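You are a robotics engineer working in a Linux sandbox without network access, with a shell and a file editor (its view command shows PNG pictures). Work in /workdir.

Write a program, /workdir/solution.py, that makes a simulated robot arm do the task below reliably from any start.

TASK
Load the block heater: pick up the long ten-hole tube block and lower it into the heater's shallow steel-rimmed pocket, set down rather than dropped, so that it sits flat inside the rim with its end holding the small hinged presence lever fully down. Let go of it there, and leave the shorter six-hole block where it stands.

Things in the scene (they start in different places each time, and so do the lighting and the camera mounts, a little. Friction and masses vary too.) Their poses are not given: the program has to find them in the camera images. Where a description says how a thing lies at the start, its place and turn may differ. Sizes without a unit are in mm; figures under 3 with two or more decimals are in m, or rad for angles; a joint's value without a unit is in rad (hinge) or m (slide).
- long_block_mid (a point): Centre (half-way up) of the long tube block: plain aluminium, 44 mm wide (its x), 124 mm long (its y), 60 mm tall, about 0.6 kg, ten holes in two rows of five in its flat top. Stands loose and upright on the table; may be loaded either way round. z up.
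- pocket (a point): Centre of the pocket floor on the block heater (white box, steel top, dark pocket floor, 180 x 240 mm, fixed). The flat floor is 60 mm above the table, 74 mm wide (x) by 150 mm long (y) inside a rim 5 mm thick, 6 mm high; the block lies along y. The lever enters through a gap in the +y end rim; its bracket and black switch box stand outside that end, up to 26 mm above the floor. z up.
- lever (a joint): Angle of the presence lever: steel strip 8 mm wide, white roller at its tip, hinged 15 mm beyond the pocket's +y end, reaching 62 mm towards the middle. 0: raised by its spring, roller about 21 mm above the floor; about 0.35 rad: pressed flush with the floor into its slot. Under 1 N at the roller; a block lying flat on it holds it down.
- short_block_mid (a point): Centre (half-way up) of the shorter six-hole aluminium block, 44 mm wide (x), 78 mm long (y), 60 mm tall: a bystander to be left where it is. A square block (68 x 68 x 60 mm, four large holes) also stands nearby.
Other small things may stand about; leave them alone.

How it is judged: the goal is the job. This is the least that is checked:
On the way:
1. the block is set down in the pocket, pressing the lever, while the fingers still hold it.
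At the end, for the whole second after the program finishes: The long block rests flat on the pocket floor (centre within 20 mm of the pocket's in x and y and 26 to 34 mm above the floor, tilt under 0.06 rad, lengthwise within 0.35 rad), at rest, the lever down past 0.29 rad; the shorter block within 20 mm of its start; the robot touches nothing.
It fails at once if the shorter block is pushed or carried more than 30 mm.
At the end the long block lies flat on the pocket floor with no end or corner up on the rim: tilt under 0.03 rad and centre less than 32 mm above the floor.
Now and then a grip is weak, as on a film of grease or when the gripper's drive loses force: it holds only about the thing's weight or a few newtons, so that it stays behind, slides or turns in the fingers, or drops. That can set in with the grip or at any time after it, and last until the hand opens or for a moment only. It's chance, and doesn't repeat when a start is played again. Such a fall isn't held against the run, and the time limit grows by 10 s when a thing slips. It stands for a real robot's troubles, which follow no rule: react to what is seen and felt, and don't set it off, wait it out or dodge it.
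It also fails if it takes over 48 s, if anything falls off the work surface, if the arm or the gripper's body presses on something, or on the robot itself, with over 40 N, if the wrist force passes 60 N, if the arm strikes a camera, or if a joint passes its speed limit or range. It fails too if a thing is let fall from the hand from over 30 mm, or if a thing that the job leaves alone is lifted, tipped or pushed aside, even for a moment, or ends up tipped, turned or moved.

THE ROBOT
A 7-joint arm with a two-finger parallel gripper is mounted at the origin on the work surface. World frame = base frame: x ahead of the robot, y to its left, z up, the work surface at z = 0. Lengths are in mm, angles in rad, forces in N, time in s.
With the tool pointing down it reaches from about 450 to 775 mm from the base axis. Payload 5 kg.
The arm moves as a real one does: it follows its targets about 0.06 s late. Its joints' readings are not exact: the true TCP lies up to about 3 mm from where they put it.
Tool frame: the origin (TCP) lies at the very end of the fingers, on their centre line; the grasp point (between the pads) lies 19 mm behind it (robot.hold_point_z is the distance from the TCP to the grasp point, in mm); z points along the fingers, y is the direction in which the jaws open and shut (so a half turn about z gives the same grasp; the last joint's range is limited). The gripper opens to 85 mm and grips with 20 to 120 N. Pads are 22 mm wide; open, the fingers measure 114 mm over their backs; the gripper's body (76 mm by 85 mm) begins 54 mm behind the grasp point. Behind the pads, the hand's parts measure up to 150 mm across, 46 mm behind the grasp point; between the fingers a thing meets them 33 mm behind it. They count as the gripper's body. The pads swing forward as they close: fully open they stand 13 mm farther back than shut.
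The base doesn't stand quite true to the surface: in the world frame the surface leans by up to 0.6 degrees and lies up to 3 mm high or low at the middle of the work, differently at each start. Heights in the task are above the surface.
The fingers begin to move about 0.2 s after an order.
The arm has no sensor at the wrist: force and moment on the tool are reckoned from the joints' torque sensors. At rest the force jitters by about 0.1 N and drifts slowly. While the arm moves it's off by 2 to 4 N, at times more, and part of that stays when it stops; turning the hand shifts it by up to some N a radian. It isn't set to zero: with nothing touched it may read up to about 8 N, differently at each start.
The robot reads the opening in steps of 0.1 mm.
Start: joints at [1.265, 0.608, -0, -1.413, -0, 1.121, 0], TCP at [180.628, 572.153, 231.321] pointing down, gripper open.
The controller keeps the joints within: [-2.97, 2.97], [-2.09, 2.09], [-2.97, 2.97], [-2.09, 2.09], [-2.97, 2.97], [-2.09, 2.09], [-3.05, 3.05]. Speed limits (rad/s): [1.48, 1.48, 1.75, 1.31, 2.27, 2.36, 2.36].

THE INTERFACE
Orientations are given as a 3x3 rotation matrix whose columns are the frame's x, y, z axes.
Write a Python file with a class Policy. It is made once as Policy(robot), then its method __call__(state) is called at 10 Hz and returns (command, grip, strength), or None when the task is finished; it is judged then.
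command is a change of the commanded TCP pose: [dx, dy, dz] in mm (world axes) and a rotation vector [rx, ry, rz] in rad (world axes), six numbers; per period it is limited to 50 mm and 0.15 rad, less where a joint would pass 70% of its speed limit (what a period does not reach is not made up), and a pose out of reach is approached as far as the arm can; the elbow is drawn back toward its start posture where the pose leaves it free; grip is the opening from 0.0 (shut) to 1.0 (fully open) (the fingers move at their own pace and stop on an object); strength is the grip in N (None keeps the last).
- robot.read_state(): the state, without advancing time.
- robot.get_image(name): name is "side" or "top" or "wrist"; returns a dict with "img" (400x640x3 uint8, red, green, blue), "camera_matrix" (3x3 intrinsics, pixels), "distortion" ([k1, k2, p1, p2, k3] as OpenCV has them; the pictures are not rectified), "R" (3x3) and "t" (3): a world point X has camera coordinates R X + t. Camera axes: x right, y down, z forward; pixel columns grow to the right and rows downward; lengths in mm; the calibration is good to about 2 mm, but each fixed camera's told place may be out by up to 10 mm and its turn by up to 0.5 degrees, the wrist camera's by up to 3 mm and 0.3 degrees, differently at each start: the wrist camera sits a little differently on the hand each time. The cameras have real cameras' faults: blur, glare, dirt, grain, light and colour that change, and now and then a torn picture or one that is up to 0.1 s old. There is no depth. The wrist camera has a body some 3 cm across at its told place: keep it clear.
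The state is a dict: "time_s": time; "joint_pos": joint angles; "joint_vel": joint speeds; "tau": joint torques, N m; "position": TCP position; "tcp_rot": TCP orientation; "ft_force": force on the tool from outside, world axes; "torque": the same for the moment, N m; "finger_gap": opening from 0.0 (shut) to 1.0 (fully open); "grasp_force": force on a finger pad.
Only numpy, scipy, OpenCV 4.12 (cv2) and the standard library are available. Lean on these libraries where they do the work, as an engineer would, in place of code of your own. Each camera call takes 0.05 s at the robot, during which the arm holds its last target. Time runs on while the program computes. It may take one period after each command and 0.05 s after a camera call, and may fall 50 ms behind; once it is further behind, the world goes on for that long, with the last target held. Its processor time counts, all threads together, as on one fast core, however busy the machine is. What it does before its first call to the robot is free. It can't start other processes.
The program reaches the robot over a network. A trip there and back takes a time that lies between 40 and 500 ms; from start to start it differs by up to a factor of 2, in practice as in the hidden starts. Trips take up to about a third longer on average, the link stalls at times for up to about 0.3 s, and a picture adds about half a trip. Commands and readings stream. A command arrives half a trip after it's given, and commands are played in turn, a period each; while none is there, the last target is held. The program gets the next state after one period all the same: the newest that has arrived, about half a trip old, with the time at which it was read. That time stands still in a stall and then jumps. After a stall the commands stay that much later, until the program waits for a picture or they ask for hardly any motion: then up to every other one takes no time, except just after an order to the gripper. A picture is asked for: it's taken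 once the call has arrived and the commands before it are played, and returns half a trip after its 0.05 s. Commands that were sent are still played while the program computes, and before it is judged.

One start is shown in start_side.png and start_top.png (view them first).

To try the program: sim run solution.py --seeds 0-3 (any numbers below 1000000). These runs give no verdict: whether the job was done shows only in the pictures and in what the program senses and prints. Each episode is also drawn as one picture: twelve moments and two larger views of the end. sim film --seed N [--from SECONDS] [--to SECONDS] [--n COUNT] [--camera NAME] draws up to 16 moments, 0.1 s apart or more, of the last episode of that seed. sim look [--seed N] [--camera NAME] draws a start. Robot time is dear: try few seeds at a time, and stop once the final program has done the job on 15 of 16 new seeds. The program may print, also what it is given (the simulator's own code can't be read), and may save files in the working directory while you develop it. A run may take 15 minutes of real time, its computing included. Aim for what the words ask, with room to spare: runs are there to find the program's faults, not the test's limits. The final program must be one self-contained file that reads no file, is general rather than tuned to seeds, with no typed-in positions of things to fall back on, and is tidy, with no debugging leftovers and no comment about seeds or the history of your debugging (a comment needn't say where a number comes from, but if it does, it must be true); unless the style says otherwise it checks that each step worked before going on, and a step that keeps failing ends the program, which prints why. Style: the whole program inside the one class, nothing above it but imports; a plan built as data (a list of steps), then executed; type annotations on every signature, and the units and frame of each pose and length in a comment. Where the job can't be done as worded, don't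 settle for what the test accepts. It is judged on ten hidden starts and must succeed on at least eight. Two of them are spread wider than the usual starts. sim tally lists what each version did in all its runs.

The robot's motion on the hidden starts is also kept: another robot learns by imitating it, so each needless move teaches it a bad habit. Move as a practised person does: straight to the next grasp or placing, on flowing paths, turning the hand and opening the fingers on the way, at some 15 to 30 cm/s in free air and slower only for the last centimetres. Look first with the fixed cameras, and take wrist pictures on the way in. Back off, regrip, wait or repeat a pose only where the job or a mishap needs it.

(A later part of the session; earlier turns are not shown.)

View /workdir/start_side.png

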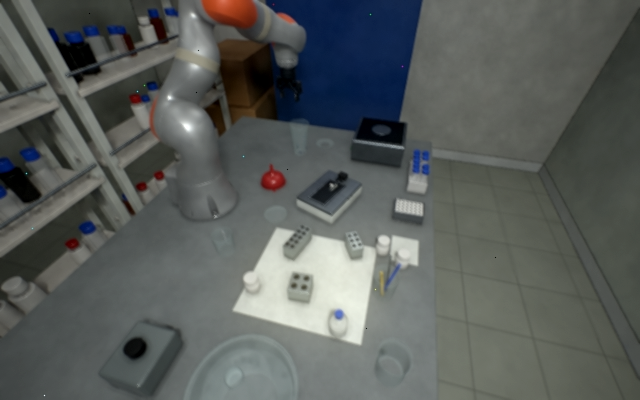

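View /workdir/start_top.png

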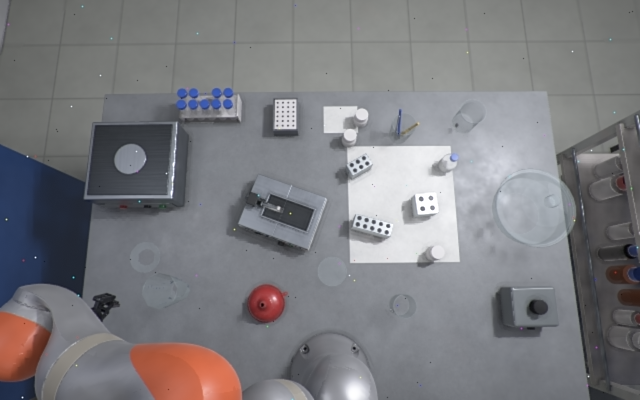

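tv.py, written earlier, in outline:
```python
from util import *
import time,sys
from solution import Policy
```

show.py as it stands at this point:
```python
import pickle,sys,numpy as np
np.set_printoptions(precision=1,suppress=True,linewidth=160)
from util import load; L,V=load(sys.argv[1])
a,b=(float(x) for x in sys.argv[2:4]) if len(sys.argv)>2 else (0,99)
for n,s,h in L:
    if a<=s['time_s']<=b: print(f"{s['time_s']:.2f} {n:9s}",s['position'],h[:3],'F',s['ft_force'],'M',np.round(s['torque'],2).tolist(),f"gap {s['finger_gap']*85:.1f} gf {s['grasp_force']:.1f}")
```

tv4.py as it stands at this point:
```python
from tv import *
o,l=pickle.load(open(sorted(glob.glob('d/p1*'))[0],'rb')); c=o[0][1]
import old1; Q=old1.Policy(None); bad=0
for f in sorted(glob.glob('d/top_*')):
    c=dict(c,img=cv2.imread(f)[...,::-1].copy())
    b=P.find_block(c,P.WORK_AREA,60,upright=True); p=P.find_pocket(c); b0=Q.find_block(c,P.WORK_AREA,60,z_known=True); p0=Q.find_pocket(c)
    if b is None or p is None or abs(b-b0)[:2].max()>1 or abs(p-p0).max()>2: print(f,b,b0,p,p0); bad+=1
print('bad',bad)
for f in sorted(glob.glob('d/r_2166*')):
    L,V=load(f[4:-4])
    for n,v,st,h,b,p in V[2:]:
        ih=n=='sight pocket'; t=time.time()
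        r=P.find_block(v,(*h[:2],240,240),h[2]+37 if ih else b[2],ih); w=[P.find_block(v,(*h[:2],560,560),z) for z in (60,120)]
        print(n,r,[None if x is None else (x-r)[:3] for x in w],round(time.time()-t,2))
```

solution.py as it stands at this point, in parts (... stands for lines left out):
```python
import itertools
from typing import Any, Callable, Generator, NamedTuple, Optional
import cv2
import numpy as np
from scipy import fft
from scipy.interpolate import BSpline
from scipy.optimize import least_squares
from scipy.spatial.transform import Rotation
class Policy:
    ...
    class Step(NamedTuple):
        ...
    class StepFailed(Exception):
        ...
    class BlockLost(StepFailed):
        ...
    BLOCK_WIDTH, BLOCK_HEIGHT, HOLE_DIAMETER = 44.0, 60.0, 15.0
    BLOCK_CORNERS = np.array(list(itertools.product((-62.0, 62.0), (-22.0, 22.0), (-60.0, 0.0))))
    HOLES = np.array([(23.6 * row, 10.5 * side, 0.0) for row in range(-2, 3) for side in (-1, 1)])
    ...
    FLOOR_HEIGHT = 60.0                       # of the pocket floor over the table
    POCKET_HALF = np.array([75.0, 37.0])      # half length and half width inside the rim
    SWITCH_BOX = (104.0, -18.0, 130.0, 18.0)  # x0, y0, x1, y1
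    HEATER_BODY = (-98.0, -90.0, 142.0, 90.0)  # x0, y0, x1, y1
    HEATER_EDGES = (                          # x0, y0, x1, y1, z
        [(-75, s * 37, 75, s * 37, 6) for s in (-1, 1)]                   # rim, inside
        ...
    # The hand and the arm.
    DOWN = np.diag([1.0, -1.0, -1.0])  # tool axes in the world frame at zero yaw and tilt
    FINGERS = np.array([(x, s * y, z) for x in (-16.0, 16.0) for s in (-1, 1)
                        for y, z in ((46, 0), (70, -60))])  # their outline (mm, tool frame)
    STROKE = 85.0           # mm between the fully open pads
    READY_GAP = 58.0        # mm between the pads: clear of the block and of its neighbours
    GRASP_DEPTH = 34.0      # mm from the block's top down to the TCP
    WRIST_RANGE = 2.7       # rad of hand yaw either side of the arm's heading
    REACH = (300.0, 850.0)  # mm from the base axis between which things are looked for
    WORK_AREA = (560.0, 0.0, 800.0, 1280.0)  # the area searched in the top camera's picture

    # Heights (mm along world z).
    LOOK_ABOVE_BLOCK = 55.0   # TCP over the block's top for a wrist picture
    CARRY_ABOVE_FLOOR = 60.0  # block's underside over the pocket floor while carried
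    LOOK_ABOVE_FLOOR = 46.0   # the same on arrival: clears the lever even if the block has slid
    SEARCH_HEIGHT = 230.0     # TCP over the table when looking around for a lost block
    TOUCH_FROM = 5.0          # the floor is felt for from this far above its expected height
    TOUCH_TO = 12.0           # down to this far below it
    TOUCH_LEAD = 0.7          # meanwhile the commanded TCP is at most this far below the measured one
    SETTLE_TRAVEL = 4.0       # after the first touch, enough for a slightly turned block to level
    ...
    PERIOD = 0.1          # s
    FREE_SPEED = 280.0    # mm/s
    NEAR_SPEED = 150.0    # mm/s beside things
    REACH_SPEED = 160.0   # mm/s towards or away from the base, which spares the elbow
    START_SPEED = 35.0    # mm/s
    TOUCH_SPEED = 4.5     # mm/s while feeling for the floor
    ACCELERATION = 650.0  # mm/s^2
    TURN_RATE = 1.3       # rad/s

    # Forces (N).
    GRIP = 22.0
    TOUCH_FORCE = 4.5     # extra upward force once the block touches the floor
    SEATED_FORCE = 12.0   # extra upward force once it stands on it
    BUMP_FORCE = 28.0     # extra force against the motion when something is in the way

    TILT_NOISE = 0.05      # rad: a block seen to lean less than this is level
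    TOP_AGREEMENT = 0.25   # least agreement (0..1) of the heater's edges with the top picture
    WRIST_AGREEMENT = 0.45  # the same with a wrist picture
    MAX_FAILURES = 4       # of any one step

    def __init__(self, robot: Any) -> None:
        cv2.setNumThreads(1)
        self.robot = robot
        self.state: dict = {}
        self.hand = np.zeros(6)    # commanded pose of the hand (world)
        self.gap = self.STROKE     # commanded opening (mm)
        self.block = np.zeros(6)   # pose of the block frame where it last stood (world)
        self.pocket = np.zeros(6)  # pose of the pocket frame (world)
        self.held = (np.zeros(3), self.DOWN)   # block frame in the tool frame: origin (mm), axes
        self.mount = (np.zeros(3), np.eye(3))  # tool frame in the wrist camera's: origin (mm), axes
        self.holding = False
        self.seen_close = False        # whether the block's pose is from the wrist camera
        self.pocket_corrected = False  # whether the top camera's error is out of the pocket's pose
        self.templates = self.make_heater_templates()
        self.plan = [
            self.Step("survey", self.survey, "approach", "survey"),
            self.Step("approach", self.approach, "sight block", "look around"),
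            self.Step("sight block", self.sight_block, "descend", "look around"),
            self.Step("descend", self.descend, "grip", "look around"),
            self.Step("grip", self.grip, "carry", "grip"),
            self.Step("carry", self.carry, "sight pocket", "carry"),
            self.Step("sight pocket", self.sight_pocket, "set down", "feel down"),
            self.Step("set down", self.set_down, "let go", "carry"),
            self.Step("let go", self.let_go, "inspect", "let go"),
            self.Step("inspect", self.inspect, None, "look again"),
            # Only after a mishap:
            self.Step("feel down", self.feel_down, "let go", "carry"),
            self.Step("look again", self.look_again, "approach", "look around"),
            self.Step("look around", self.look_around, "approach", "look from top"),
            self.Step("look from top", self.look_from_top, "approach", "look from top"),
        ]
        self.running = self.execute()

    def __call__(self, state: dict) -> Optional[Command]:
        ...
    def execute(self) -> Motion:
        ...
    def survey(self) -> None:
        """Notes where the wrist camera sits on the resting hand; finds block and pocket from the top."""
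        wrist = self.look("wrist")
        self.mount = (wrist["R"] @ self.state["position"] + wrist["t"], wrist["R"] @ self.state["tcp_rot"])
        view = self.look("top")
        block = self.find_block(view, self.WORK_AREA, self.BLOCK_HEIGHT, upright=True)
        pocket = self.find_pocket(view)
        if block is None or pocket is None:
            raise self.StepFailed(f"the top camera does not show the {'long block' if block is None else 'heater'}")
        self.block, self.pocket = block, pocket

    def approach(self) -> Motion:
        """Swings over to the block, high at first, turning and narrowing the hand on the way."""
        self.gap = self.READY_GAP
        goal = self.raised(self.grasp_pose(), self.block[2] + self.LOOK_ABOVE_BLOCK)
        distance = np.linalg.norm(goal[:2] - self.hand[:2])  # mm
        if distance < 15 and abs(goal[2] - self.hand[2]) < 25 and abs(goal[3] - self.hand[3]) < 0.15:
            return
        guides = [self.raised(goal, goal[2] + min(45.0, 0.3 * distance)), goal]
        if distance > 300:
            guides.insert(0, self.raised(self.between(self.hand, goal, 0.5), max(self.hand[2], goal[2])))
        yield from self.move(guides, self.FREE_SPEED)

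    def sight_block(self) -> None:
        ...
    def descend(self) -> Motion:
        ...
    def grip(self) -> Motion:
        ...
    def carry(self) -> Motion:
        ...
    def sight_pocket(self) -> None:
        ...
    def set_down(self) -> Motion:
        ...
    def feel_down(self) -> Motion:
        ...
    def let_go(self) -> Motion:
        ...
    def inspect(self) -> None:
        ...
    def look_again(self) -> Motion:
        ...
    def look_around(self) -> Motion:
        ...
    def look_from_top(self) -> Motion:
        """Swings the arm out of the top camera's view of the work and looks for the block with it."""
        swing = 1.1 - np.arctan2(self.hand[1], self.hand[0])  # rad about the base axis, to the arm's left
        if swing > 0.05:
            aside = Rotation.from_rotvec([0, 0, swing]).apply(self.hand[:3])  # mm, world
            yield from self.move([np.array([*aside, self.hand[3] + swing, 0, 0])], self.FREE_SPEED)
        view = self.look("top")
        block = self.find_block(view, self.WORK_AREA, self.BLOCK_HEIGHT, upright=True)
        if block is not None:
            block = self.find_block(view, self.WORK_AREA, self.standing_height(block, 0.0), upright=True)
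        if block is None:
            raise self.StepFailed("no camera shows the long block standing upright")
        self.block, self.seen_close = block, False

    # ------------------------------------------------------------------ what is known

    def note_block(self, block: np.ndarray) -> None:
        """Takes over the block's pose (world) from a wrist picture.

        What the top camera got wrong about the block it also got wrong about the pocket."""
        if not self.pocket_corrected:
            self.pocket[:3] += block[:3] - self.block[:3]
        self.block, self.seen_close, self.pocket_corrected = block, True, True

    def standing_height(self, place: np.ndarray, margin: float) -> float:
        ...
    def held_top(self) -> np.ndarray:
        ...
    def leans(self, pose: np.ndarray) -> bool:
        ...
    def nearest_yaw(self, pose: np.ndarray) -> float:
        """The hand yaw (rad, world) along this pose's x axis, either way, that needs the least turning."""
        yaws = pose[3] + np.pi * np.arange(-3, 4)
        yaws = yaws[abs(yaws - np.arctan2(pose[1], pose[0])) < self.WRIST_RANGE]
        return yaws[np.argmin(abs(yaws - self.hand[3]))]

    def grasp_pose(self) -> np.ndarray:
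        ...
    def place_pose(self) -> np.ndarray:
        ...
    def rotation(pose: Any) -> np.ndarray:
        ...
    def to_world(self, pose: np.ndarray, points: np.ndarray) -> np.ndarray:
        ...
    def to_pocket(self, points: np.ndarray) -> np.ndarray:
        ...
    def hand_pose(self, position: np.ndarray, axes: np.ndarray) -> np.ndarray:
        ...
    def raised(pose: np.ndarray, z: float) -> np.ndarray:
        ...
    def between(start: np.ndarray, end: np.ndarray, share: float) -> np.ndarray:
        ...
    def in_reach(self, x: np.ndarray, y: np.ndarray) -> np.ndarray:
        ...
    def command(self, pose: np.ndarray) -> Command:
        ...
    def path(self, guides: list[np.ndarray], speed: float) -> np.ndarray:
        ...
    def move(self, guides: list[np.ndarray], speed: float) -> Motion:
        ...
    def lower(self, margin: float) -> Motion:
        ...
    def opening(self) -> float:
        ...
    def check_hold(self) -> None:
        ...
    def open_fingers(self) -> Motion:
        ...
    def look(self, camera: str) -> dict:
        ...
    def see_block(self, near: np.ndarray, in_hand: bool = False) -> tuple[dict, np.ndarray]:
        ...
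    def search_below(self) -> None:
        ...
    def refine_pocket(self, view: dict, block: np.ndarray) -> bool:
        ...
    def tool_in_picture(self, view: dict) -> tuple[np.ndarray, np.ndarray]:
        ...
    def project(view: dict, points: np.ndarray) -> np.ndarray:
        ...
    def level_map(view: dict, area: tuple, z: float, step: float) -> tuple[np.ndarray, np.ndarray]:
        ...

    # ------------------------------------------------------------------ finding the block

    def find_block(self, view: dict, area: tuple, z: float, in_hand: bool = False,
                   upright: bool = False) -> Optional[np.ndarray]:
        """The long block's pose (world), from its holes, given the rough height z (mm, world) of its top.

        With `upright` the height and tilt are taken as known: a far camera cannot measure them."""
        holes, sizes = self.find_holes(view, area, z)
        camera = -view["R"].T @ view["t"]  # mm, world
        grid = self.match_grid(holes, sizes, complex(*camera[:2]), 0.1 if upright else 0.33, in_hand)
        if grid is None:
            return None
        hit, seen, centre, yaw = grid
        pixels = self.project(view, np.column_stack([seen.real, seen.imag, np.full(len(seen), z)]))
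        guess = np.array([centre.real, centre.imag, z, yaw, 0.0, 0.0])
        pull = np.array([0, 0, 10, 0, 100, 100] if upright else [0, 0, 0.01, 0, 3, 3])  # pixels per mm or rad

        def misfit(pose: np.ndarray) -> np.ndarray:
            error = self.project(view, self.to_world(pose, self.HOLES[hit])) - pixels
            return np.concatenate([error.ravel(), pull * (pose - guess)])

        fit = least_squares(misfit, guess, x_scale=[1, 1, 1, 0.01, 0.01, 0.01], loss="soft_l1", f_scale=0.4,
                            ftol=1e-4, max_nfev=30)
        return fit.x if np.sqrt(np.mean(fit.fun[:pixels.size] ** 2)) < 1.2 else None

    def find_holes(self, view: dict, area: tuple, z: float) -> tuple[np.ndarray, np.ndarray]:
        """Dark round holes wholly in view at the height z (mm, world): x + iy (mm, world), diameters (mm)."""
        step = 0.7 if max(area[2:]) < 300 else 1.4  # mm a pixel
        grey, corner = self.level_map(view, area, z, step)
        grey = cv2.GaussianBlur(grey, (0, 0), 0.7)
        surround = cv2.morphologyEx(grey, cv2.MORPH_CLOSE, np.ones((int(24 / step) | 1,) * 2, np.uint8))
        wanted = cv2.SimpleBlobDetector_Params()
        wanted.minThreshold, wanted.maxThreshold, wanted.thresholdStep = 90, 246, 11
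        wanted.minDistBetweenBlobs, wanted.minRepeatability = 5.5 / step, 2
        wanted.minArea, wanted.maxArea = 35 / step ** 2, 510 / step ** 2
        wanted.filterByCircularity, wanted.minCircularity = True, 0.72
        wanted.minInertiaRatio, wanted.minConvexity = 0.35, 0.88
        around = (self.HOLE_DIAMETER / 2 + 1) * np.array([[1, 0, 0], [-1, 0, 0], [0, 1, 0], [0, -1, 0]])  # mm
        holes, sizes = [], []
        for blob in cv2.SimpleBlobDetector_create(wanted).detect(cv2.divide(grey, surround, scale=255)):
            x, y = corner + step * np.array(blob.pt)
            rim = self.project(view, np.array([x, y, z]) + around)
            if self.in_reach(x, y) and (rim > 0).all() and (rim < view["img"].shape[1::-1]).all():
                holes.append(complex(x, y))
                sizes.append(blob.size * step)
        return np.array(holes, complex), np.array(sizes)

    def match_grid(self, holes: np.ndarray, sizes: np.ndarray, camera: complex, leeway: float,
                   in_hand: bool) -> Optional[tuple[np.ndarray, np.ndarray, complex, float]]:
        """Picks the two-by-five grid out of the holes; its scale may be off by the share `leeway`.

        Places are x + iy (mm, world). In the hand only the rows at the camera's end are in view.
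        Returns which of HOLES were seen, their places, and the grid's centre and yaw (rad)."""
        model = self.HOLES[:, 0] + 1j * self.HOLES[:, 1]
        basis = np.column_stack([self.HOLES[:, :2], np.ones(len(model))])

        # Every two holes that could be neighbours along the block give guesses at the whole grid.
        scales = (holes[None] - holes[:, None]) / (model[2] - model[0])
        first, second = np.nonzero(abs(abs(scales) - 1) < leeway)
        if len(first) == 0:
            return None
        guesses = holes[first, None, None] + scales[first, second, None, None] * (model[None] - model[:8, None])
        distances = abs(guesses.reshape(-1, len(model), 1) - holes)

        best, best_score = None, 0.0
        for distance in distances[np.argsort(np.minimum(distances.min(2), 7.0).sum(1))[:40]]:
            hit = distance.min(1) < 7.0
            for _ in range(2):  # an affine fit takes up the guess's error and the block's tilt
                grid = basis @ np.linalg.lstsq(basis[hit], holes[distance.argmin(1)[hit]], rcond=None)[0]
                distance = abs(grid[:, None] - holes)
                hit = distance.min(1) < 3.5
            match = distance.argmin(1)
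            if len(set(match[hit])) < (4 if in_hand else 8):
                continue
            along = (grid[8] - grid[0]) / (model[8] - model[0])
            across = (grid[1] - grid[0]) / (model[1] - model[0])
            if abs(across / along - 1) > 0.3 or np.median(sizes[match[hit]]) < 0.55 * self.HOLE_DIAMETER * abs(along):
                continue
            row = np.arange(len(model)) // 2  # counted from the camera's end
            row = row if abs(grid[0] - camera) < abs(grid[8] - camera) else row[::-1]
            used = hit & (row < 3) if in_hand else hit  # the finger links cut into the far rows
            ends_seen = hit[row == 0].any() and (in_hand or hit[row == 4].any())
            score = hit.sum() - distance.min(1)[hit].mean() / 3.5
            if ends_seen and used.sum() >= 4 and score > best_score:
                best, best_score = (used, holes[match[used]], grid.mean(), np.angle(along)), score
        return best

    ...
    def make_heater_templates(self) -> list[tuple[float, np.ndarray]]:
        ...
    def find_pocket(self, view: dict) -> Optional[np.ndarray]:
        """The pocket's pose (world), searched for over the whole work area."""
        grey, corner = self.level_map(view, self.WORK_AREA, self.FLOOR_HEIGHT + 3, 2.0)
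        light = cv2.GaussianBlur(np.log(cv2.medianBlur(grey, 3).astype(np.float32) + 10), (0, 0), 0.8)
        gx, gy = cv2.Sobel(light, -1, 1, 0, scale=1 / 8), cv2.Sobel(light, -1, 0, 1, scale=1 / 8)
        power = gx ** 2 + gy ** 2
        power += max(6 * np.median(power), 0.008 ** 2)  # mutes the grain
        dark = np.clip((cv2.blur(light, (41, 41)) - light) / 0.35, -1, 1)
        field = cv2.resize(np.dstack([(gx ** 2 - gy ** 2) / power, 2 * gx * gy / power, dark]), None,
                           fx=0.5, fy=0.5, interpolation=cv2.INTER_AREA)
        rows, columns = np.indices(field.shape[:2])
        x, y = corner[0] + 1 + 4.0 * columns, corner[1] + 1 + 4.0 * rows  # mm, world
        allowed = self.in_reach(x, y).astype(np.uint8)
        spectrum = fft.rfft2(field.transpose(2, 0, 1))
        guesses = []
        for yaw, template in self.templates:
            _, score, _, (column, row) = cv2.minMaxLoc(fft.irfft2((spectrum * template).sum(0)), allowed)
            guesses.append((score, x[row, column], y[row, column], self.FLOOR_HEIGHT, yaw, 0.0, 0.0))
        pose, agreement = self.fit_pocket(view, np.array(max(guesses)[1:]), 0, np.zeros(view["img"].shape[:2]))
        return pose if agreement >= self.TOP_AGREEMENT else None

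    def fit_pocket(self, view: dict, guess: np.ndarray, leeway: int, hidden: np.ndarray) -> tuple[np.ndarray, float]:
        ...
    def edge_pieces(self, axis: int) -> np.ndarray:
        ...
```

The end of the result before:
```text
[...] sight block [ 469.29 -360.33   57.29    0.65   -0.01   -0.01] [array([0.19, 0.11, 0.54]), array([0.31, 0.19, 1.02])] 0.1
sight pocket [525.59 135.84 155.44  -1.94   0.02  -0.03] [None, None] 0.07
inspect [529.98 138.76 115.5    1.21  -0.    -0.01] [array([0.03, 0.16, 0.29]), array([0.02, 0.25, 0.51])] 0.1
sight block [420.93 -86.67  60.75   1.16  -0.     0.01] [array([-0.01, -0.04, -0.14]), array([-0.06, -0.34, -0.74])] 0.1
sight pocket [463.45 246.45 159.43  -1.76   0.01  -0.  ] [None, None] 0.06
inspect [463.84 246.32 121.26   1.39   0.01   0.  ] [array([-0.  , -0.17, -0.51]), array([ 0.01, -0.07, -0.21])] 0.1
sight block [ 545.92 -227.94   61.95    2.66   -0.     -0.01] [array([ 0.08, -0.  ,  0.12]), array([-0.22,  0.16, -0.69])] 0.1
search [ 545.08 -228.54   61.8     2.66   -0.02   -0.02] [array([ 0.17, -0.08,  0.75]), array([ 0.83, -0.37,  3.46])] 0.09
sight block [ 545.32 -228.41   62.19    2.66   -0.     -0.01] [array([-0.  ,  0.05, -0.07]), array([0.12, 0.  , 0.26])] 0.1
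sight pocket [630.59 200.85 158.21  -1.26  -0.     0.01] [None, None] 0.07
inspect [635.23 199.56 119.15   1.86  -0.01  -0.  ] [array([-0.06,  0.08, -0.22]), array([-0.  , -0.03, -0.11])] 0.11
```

```bash
cd /workdir; cat solution.py devtail.py > dev.py
mk(){ cat dev.py - > $1; }
mk devA.py <<'E'
    n=0
    def set_down(s):
        s.n+=1
        if s.n>1: yield from super().set_down(); return
        p=s.pocket.copy(); s.pocket[:3]=s.to_world(p,np.array([0,27,6.]))
        yield from super().set_down(); s.pocket=p
E
mk devB.py <<'E'
    n=0
    def set_down(s):
        s.n+=1
        if s.n>1: yield from super().set_down(); return
        p=s.pocket.copy(); s.pocket[:3]=s.to_world(p,np.array([-24,0,6.]))
        yield from super().set_down(); s.pocket=p
E
mk devC.py <<'E'
    n=0;m=0;k=0
    def sight_pocket(s):
        s.n+=1
        if s.n==1: raise s.StepFailed('injected')
        super().sight_pocket()
    def inspect(s):
        s.k+=1
        if s.k==1: raise s.StepFailed('injected')
        super().inspect()
    def search_below(s):
        s.m+=1
        if s.m<3: raise s.StepFailed('injected')
        super().search_below()
E
sed -i "s/s.fq)/getattr(s,'fq',''))/" dev?.py
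sim run devA.py --seeds 20; sim run devB.py --seeds 21; sim run devC.py --seeds 22
```

```text
seed 20: ran (23.2 s, 0.12 s of it while the program computed)
  peaks (forces smoothed over 0.04 s; joint_speed as a share of its limit): {'wrist_N': 28.77, 'joint_speed': 0.46}
  printed:
    log 218371744
    8.8 s: 'sight pocket' failed: the wrist camera does not show the long block.
       20.6 contact-expected -3.8
       in pocket [-0.06  3.97 60.21] -0.019 [-0.01 -0.  ]
    Done: the long block stands flat in the pocket.
seed 20 drawn, picture: /workdir/pics/film_22_20.png
1 run
seed 21: ran (20.3 s, 0.08 s of it while the program computed)
  peaks (forces smoothed over 0.04 s; joint_speed as a share of its limit): {'wrist_N': 17.6, 'joint_speed': 0.32}
  printed:
    log 218419671
       held [  0.36   0.05 -34.86] pitch 0.0 fit [-0.18 -3.64 -3.    0.01] q 0.72
       12.3 contact-expected 4.9
    13.6 s: 'inspect' failed: the block does not lie flat inside the rim.
       held [  0.38  -0.02 -34.5 ] pitch 0.0 fit [0. 0. 0. 0.] q 0.79
       17.7 contact-expected 2.2
       in pocket [ 0.19 -0.2  61.31] -0.001 [0.   0.01]
    Done: the long block stands flat in the pocket.
seed 21 drawn, picture: /workdir/pics/film_23_21.png
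1 run
seed 22: ran (33.42 s, 0.25 s of it while the program computed)
  peaks (forces smoothed over 0.04 s; joint_speed as a share of its limit): {'wrist_N': 24.63, 'joint_speed': 0.32}
  printed:
    log 218468927
    7.8 s: 'sight pocket' failed: injected.
       20.3 contact-expected -0.3
    21.4 s: 'inspect' failed: injected.
    21.4 s: 'look again' failed: injected.
    22.0 s: 'look around' failed: injected.
       held [ -0.2    0.47 -33.88] pitch 0.0 fit [-1.49 -0.18  0.    0.02] q 0.69
       30.8 contact-expected -0.3
       in pocket [ 0.19  0.06 59.7 ] 0.001 [0.01 0.01]
    Done: the long block stands flat in the pocket.
seed 22 drawn, picture: /workdir/pics/film_24_22.png
1 run
```

```bash
cd /workdir; python - <<'E'
from tv import *
L,V=load(218371744); ims=[]
for n,v,st,h,b,p in V[2:]:
    im=v['img'].copy(); z=h[2]+34 if n=='sight pocket' else b[2]
    H,S=P.find_holes(v,(*h[:2],240,240),z); print(n,S)
    for q in proj(v,np.c_[H.real,H.imag,0*S+z]): cv2.circle(im,np.rint(q).astype(int),3,(255,0,0),-1)
    ims.append(im)
cv2.imwrite('m.png',np.vstack([np.hstack(ims[:2]),np.hstack(ims[2:4])])[...,::-1])
E
python show.py 218419671 16.3 18.2
```

View /workdir/m.png

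```text
sight block [15.68 15.68 15.73 16.13 15.94 15.9  15.86 15.96 15.88 16.04]
sight pocket [15.5  15.63 15.41 15.76 15.65 15.54]
sight pocket [15.43 15.58 15.51 15.78 15.74 15.5 ]
inspect [15.41 15.48 15.6  15.36  9.11 15.49 15.39 15.34 15.46 15.71 15.32 13.21]
16.32 set down  [519.1 269.5 130.5] [519.2 269.4 113.6] F [-0.9  2.  -2.4] M [-0.37, 0.16, -0.37] gap 43.5 gf 23.3
16.43 set down  [519.2 269.5 125.9] [519.2 269.3 100.5] F [-1.1  2.2 -3.1] M [-0.36, 0.09, -0.44] gap 43.5 gf 23.4
16.52 set down  [519.2 269.4 115.6] [519.2 269.3  92.2] F [-2.3  2.2 -4.1] M [-0.4, 0.04, -0.55] gap 43.5 gf 23.4
16.62 set down  [519.1 269.2 102.9] [519.2 269.3  89.4] F [-2.4  2.3 -6.9] M [-0.3, -0.19, -0.62] gap 43.5 gf 23.4
16.73 set down  [518.9 269.1  93.6] [519.2 269.3  89.4] F [-2.2  2.3 -6.6] M [-0.42, -0.04, -0.63] gap 43.5 gf 23.4
16.82 set down  [518.9 269.1  89.6] [519.2 269.3  89. ] F [-2.3  2.2 -5.3] M [-0.41, -0.01, -0.62] gap 43.5 gf 23.4
16.93 set down  [519.  269.1  89.1] [519.2 269.3  88.5] F [-2.7  2.3 -4. ] M [-0.44, 0.0, -0.65] gap 43.5 gf 23.4
17.02 set down  [519.  269.2  88.8] [519.2 269.3  88.1] F [-2.6  2.5 -4. ] M [-0.46, -0.0, -0.66] gap 43.5 gf 23.4
17.12 set down  [519.  269.2  88.4] [519.2 269.3  87.7] F [-2.6  2.3 -3.9] M [-0.46, 0.01, -0.65] gap 43.5 gf 23.4
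17.23 set down  [519.  269.2  88. ] [519.2 269.3  87.3] F [-2.7  2.5 -3.8] M [-0.49, 0.01, -0.7] gap 43.5 gf 23.4
17.32 set down  [519.  269.2  87.6] [519.2 269.3  86.9] F [-2.6  2.3 -3.9] M [-0.47, 0.02, -0.66] gap 43.5 gf 23.4
17.43 set down  [519.  269.2  87.2] [519.2 269.3  86.5] F [-2.7  2.4 -4.2] M [-0.43, -0.03, -0.65] gap 43.5 gf 23.4
17.52 set down  [519.1 269.2  86.8] [519.2 269.3  86.1] F [-2.8  3.4  0.4] M [-0.44, 0.19, -0.71] gap 43.5 gf 24.0
17.62 set down  [519.1 269.3  86.6] [519.2 269.3  86.6] F [-4.9  2.  12.3] M [-0.78, 0.96, -0.65] gap 43.5 gf 25.4
17.73 let go    [519.2 269.3  86.6] [519.2 269.3  86.6] F [-7.   0.7 20.4] M [-0.92, 1.57, -0.66] gap 43.5 gf 26.4
17.82 let go    [519.1 269.3  86.7] [519.2 269.3  86.6] F [-3.8  2.7  3.6] M [-0.64, 0.51, -0.71] gap 43.5 gf 24.4
17.93 let go    [519.1 269.3  86.7] [519.2 269.3  86.6] F [-3.7  2.8  4.4] M [-0.61, 0.46, -0.71] gap 43.5 gf 24.4
18.02 let go    [519.1 269.3  86.7] [519.2 269.3  86.6] F [-2.5  2.7  1.5] M [-0.43, -0.06, -0.69] gap 47.0 gf 0.0
18.12 let go    [519.2 269.3  86.6] [519.2 269.3  93.3] F [-2.5  2.6  1.5] M [-0.45, -0.05, -0.68] gap 57.8 gf 0.0
```

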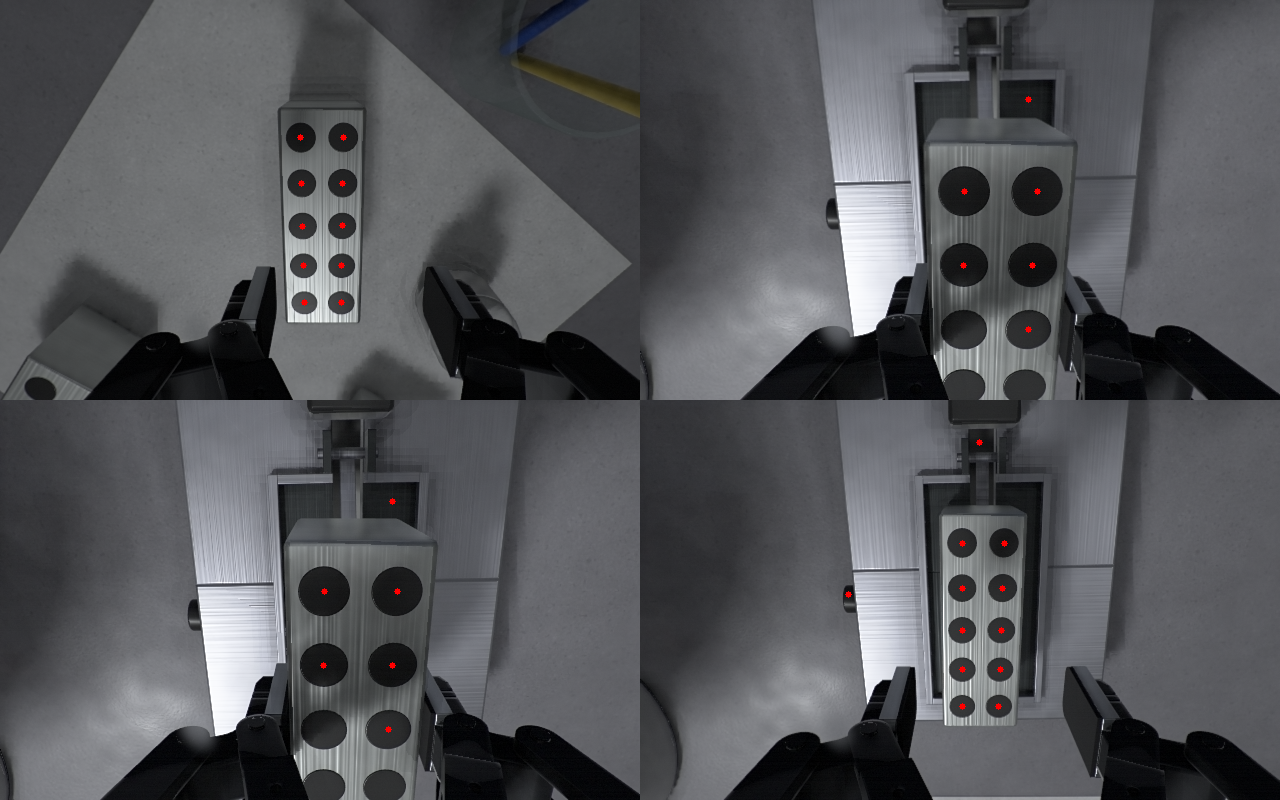

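```bash
cd /workdir; python - <<'E'
s=open('solution.py').read()
def rep(a,b):
    global s
    assert a in s,a
    s=s.replace(a,b)
rep('''        step = 0.7 if max(area[2:]) < 300 else 1.4  # mm a pixel
''','''        step, roundness = (0.7, 0.8) if max(area[2:]) < 300 else (1.4, 0.72)  # mm a pixel; 1 is a circle
''')
rep("wanted.minCircularity = True, 0.72","wanted.minCircularity = True, roundness")
rep('''        grid = self.match_grid(holes, sizes, complex(*camera[:2]), 0.1 if upright else 0.33, in_hand)
''','''        grid = self.match_grid(holes, sizes, complex(*camera[:2]), 0.1 if upright else 0.33,
                               complex(*area[:2]) if in_hand else None)
''')
rep('''        With `upright` the height''','''        With `in_hand` the area's centre is where the fingers hold it.
        With `upright` the height''')
rep("                   in_hand: bool) -> Optional[tuple","                   held_at: Optional[complex]) -> Optional[tuple")
rep('''In the hand only the rows at the camera's end are in view.
''','''held_at is given for a block in the hand, of which only the
        rows at the camera's end are in view.
''')
rep('''        model = self.HOLES[:, 0] + 1j''','''        in_hand = held_at is not None
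        model = self.HOLES[:, 0] + 1j''')
rep('''            if ends_seen and used''','''            if in_hand:  # a grid that is one row out puts the block's middle away from the fingers
                score -= abs(camera + (grid.mean() - camera) / abs(along) - held_at) / 10
            if ends_seen and used''')
open('solution.py','w').write(s)
E
cat > tv5.py <<'E'
from tv import *
bad=0;n_=0;pit=[]
for f in sorted(glob.glob('d/r_21[6-9]*')):
    L,V=load(f[4:-4])
    for n,v,st,h,b,p in V[2:]:
        if n not in('sight pocket','sight block','inspect'): continue
        ih=n=='sight pocket'; n_+=1
        for dz in ((0,15,30) if ih else (0,)):
            r=P.find_block(v,(*(h if ih else b)[:2],240,240),h[2]+35+dz if ih else b[2],ih)
            if r is None or (ih and np.linalg.norm(r[:2]-h[:2])>4): print(f,n,dz,r,h); bad+=1
            elif ih and dz==0: pit.append((P.rotation(r)[2,0]))
print(bad,n_,np.round(pit,3))
E
python tv5.py; cat solution.py devtail.py > dev.py; (cat dev.py; tail -6 devA.py) > devA2.py; sim run devA2.py --seeds 20
```

```text
0 40 [-0.01 -0.01  0.    0.   -0.01  0.03  0.01 -0.01  0.01  0.01  0.01 -0.   -0.  ]
seed 20: ran (19.2 s, 0.05 s of it while the program computed)
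  peaks (forces smoothed over 0.04 s; joint_speed as a share of its limit): {'wrist_N': 25.76, 'joint_speed': 0.46}
  printed:
    log 218571336
       held [  0.53   0.43 -33.61] pitch 0.0 fit [ 3.99  0.54 -5.    0.02] q 0.60
       10.6 contact-expected 6.7
    11.8 s: 'inspect' failed: the block does not lie flat inside the rim.
       held [  0.69   0.42 -34.81] pitch 0.0 fit [0. 0. 0. 0.] q 0.74
       16.6 contact-expected 1.1
       in pocket [-0.02  0.38 60.18] 0.0 [-0.01 -0.  ]
    Done: the long block stands flat in the pocket.
seed 20 drawn, picture: /workdir/pics/film_25_20.png
1 run
```

```bash
cd /workdir; sim run solution.py --seeds 1000-1007
```

```text
seed 1000: ran (17.45 s, 0.07 s of it while the program computed)
  peaks (forces smoothed over 0.04 s; joint_speed as a share of its limit): {'wrist_N': 14.69, 'joint_speed': 0.49}
  printed:
    Done: the long block stands flat in the pocket.
seed 1001: ran (2.58 s, 0.23 s of it while the program computed)
  peaks (forces smoothed over 0.04 s; joint_speed as a share of its limit): {'wrist_N': 0.03, 'joint_speed': 0.0}
  printed:
    0.2 s: 'survey' failed: the top camera does not show the long block.
    0.6 s: 'survey' failed: the top camera does not show the long block.
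    0.9 s: 'survey' failed: the top camera does not show the long block.
    1.2 s: 'survey' failed: the top camera does not show the long block.
    Giving up: 'survey' keeps failing.
seed 1002: ran (12.33 s, 0.13 s of it while the program computed)
  peaks (forces smoothed over 0.04 s; joint_speed as a share of its limit): {'wrist_N': 16.6, 'joint_speed': 0.28}
  printed:
    Done: the long block stands flat in the pocket.
seed 1003: ran (12.9 s, 0.07 s of it while the program computed)
  peaks (forces smoothed over 0.04 s; joint_speed as a share of its limit): {'wrist_N': 25.29, 'joint_speed': 0.29}
  printed:
    Done: the long block stands flat in the pocket.
seed 1004: ran (12.92 s, 0.11 s of it while the program computed)
  peaks (forces smoothed over 0.04 s; joint_speed as a share of its limit): {'wrist_N': 19.59, 'joint_speed': 0.36}
  printed:
    Done: the long block stands flat in the pocket.
seed 1005: ran (15.57 s, 0.15 s of it while the program computed)
  peaks (forces smoothed over 0.04 s; joint_speed as a share of its limit): {'wrist_N': 23.27, 'joint_speed': 0.32}
  printed:
    Done: the long block stands flat in the pocket.
seed 1006: ran (14.09 s, 0.07 s of it while the program computed)
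  peaks (forces smoothed over 0.04 s; joint_speed as a share of its limit): {'wrist_N': 20.77, 'joint_speed': 0.51}
  printed:
    Done: the long block stands flat in the pocket.
seed 1007: ran (12.9 s, 0.07 s of it while the program computed)
  peaks (forces smoothed over 0.04 s; joint_speed as a share of its limit): {'wrist_N': 20.68, 'joint_speed': 0.4}
  printed:
    Done: the long block stands flat in the pocket.
seed 1000 drawn, picture: /workdir/pics/film_33_1000.png
seed 1002 drawn, picture: /workdir/pics/film_33_1002.png
seed 1003 drawn, picture: /workdir/pics/film_33_1003.png
seed 1004 drawn, picture: /workdir/pics/film_33_1004.png
seed 1005 drawn, picture: /workdir/pics/film_33_1005.png
seed 1006 drawn, picture: /workdir/pics/film_33_1006.png
seed 1007 drawn, picture: /workdir/pics/film_33_1007.png
8 run
```

```bash
cd /workdir; f=$(sim look --seed 1001 --camera top | sed 's/picture: //'); cp $f d/top_1001.png; g=$(sim look --seed 1001 --camera side | sed 's/picture: //'); python -c "
import cv2,numpy as np
a=cv2.imread('$f')[90:290,220:520];b=cv2.imread('$g')[170:370,180:480]
cv2.imwrite('m.png',cv2.resize(np.hstack([a,b]),None,fx=3,fy=3,interpolation=cv2.INTER_CUBIC))"
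```

View /workdir/m.png

View /workdir/pics/film_33_1000.png

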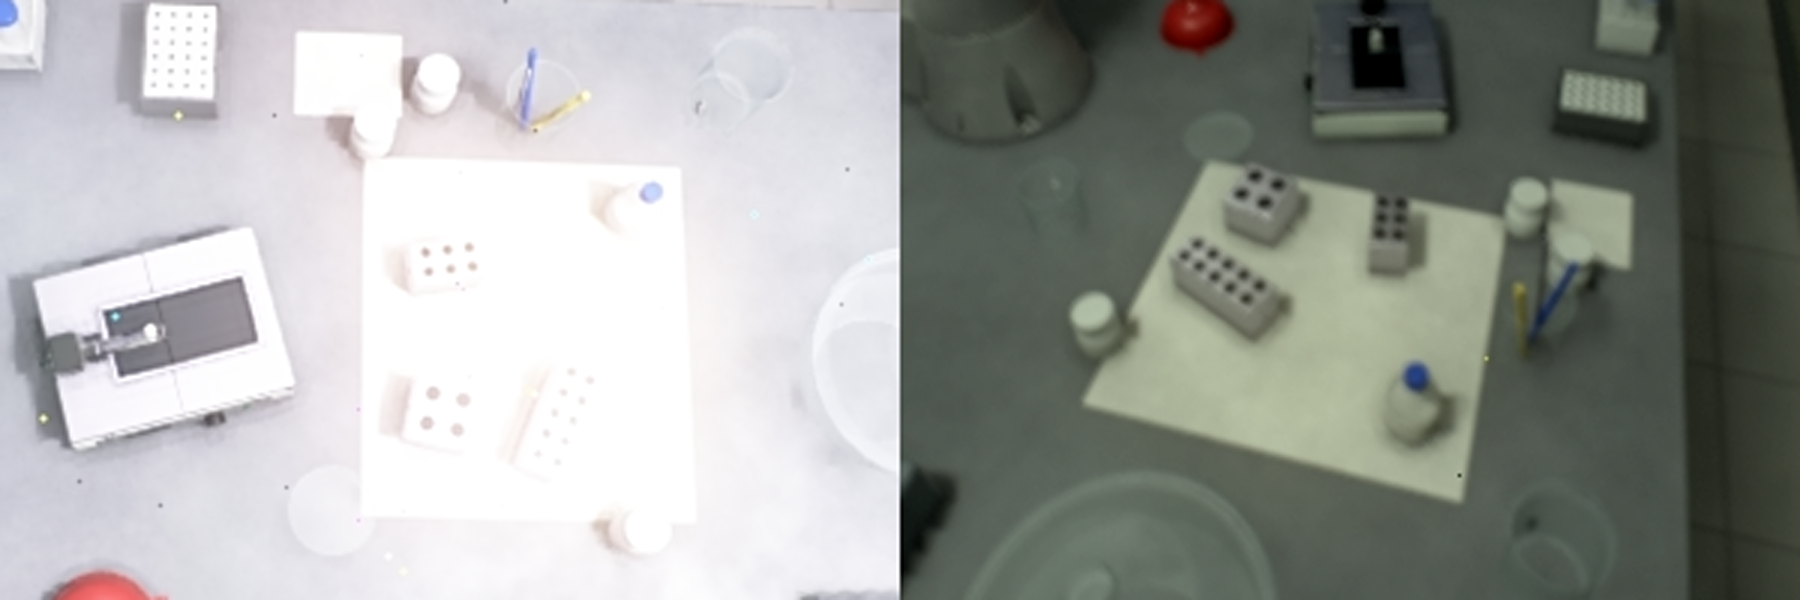

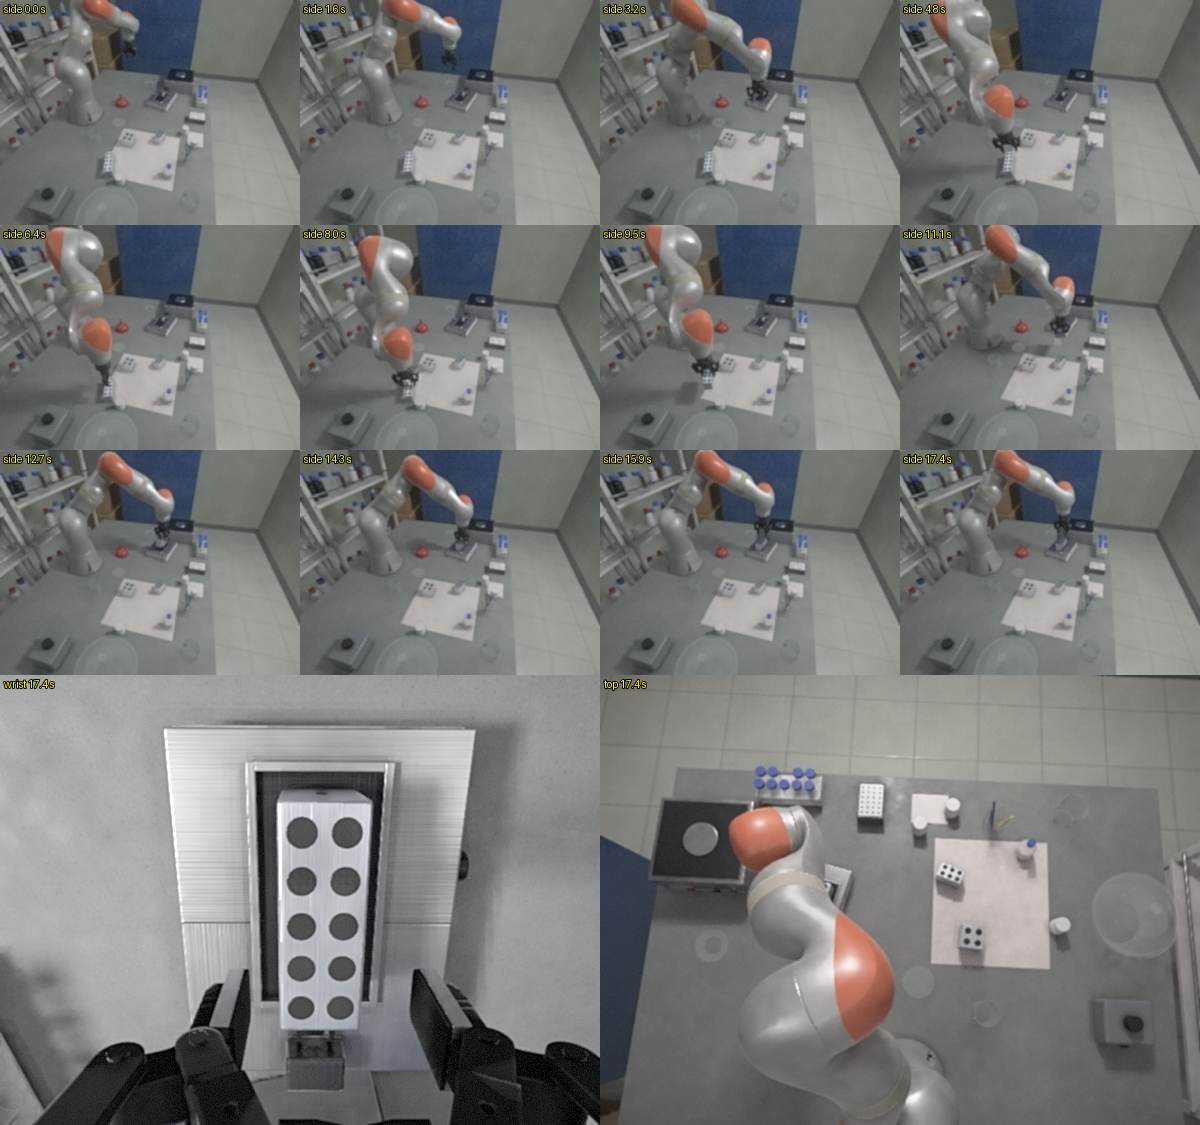

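```bash
cd /workdir; python - <<'E'
s=open('solution.py').read()
def rep(a,b):
    global s
    assert a in s,a
    s=s.replace(a,b)
rep('''        yaws = yaws[abs(yaws - np.arctan2(pose[1], pose[0])) < self.WRIST_RANGE]
''','''        taken = abs(yaws - self.hand[3]) < self.WRIST_SPARE  # a small correction never becomes a half turn
        yaws = yaws[abs(yaws - np.arctan2(pose[1], pose[0])) < self.WRIST_RANGE + self.WRIST_SPARE * taken]
''')
rep("    WRIST_RANGE = 2.7       # rad of hand yaw either side of the arm's heading\n","""    WRIST_RANGE = 2.5       # rad of hand yaw either side of the arm's heading
    WRIST_SPARE = 0.4       # rad more, kept for corrections
""")
a=s.index("        view = self.look(\"top\")\n        block = self.find_block(view, self.WORK_AREA, self.BLOCK_HEIGHT, upright=True)\n        pocket"); b=s.index("    def approach")
s=s[:a]+'''        view = self.look("top")
        block = self.find_block(view, self.WORK_AREA, self.BLOCK_HEIGHT, upright=True)
        pocket = self.find_pocket(view)
        self.shared_error = (block is None) == (pocket is None)
        if block is None or pocket is None:  # glare seldom blinds both fixed cameras
            view = self.look("side")
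            if block is None:
                block = self.find_block(view, self.WORK_AREA, self.BLOCK_HEIGHT, upright=True)
            if pocket is None:
                pocket = self.find_pocket(view)
        if block is None or pocket is None:
            raise self.StepFailed(f"neither fixed camera shows the {'long block' if block is None else 'heater'}")
        self.block, self.pocket = block, pocket

'''+s[b:]
rep("on the resting hand; finds block and pocket from the top.","on the resting hand, and finds the block and the pocket.")
rep("        self.pocket_corrected = False  # whether the top camera's error is out of the pocket's pose\n","        self.shared_error = False      # whether both poses still carry one fixed camera's error\n")
rep("if not self.pocket_corrected:","if self.shared_error:")
rep("self.block, self.seen_close, self.pocket_corrected = block, True, True","self.block, self.seen_close, self.shared_error = block, True, False")
rep("What the top camera got wrong","What a fixed camera got wrong")
rep("the area searched in the top camera's picture","the area searched in a fixed camera's picture")
rep("TOP_AGREEMENT = 0.25   # least agreement (0..1) of the heater's edges with the top picture","FIXED_AGREEMENT = 0.25  # least agreement (0..1) of the heater's edges with a fixed camera's picture")
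rep("self.TOP_AGREEMENT","self.FIXED_AGREEMENT")
rep("    TILT_NOISE = 0.05      #","    TILT_NOISE = 0.05       #"); rep("    MAX_FAILURES = 4       #","    MAX_FAILURES = 4        #")
rep("35 / step ** 2, 510","20 / step ** 2, 510"); rep("< 0.55 * self.HOLE_DIAMETER","< 0.4 * self.HOLE_DIAMETER")
open('solution.py','w').write(s)
E
for s in 1001 $(seq 100 134); do f=$(sim look --seed $s --camera side | sed 's/picture: //'); mv $f d/side_$s.png; done
python tv4.py | head -8 | cut -c1-200; python tv5.py; python - <<'E'
from tv import *
o,l=pickle.load(open(sorted(glob.glob('d/p1*'))[0],'rb')); c=o[1][1]; ims=[]
for f in sorted(glob.glob('d/side_*')):
    c=dict(c,img=cv2.imread(f)[...,::-1].copy())
    b=P.find_block(c,P.WORK_AREA,60,upright=True); p=P.find_pocket(c)
    if b is None or p is None: print(f,b,p)
    ims.append(draw(c['img'].copy(),c,b,p)[140:350,170:480])
cv2.imwrite('m.png',np.vstack([np.hstack(ims[i:i+6]) for i in range(0,36,6)])[...,::-1])
E
```

View /workdir/m.png

```text
d/top_1001.png None None [545.9  153.38  60.     1.79   0.     0.  ] [545.9  153.38  60.     1.79   0.     0.  ]
bad 1
sight block [ 534.22 -153.22   58.64   -1.73    0.01    0.01] [array([-0.02, -0.11, -0.33]), array([ 0.02, -0.  ,  0.02])] 0.05
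sight pocket [571.98 109.76 157.22  -1.85   0.01   0.01] [None, None] 0.03
inspect [574.29 113.   119.22  -1.83   0.01   0.01] [array([ 0.01, -0.01, -0.1 ]), array([-0.03, -0.09, -0.25])] 0.06
sight block [664.56 -39.92  58.98  -0.73   0.    -0.  ] [array([ 0.08, -0.11, -0.43]), array([ 0.03, -0.2 , -0.46])] 0.05
sight pocket [483.16 236.54 156.9   -1.35   0.02  -0.01] [None, None] 0.03
inspect [481.93 237.48 119.04   1.81   0.     0.  ] [array([ 0.06, -0.05, -0.25]), array([ 0.1 , -0.22, -0.69])] 0.05
0 46 [-0.01 -0.01  0.    0.   -0.01  0.03  0.01 -0.01  0.01  0.01  0.01 -0.   -0.    0.01 -0.01]
d/side_106.png None [537.5  174.    60.     1.54   0.     0.  ]
d/side_109.png None [656.56 125.61  60.     1.36   0.     0.  ]
d/side_123.png [ 493.49 -208.61   60.      0.06   -0.      0.  ] None
```

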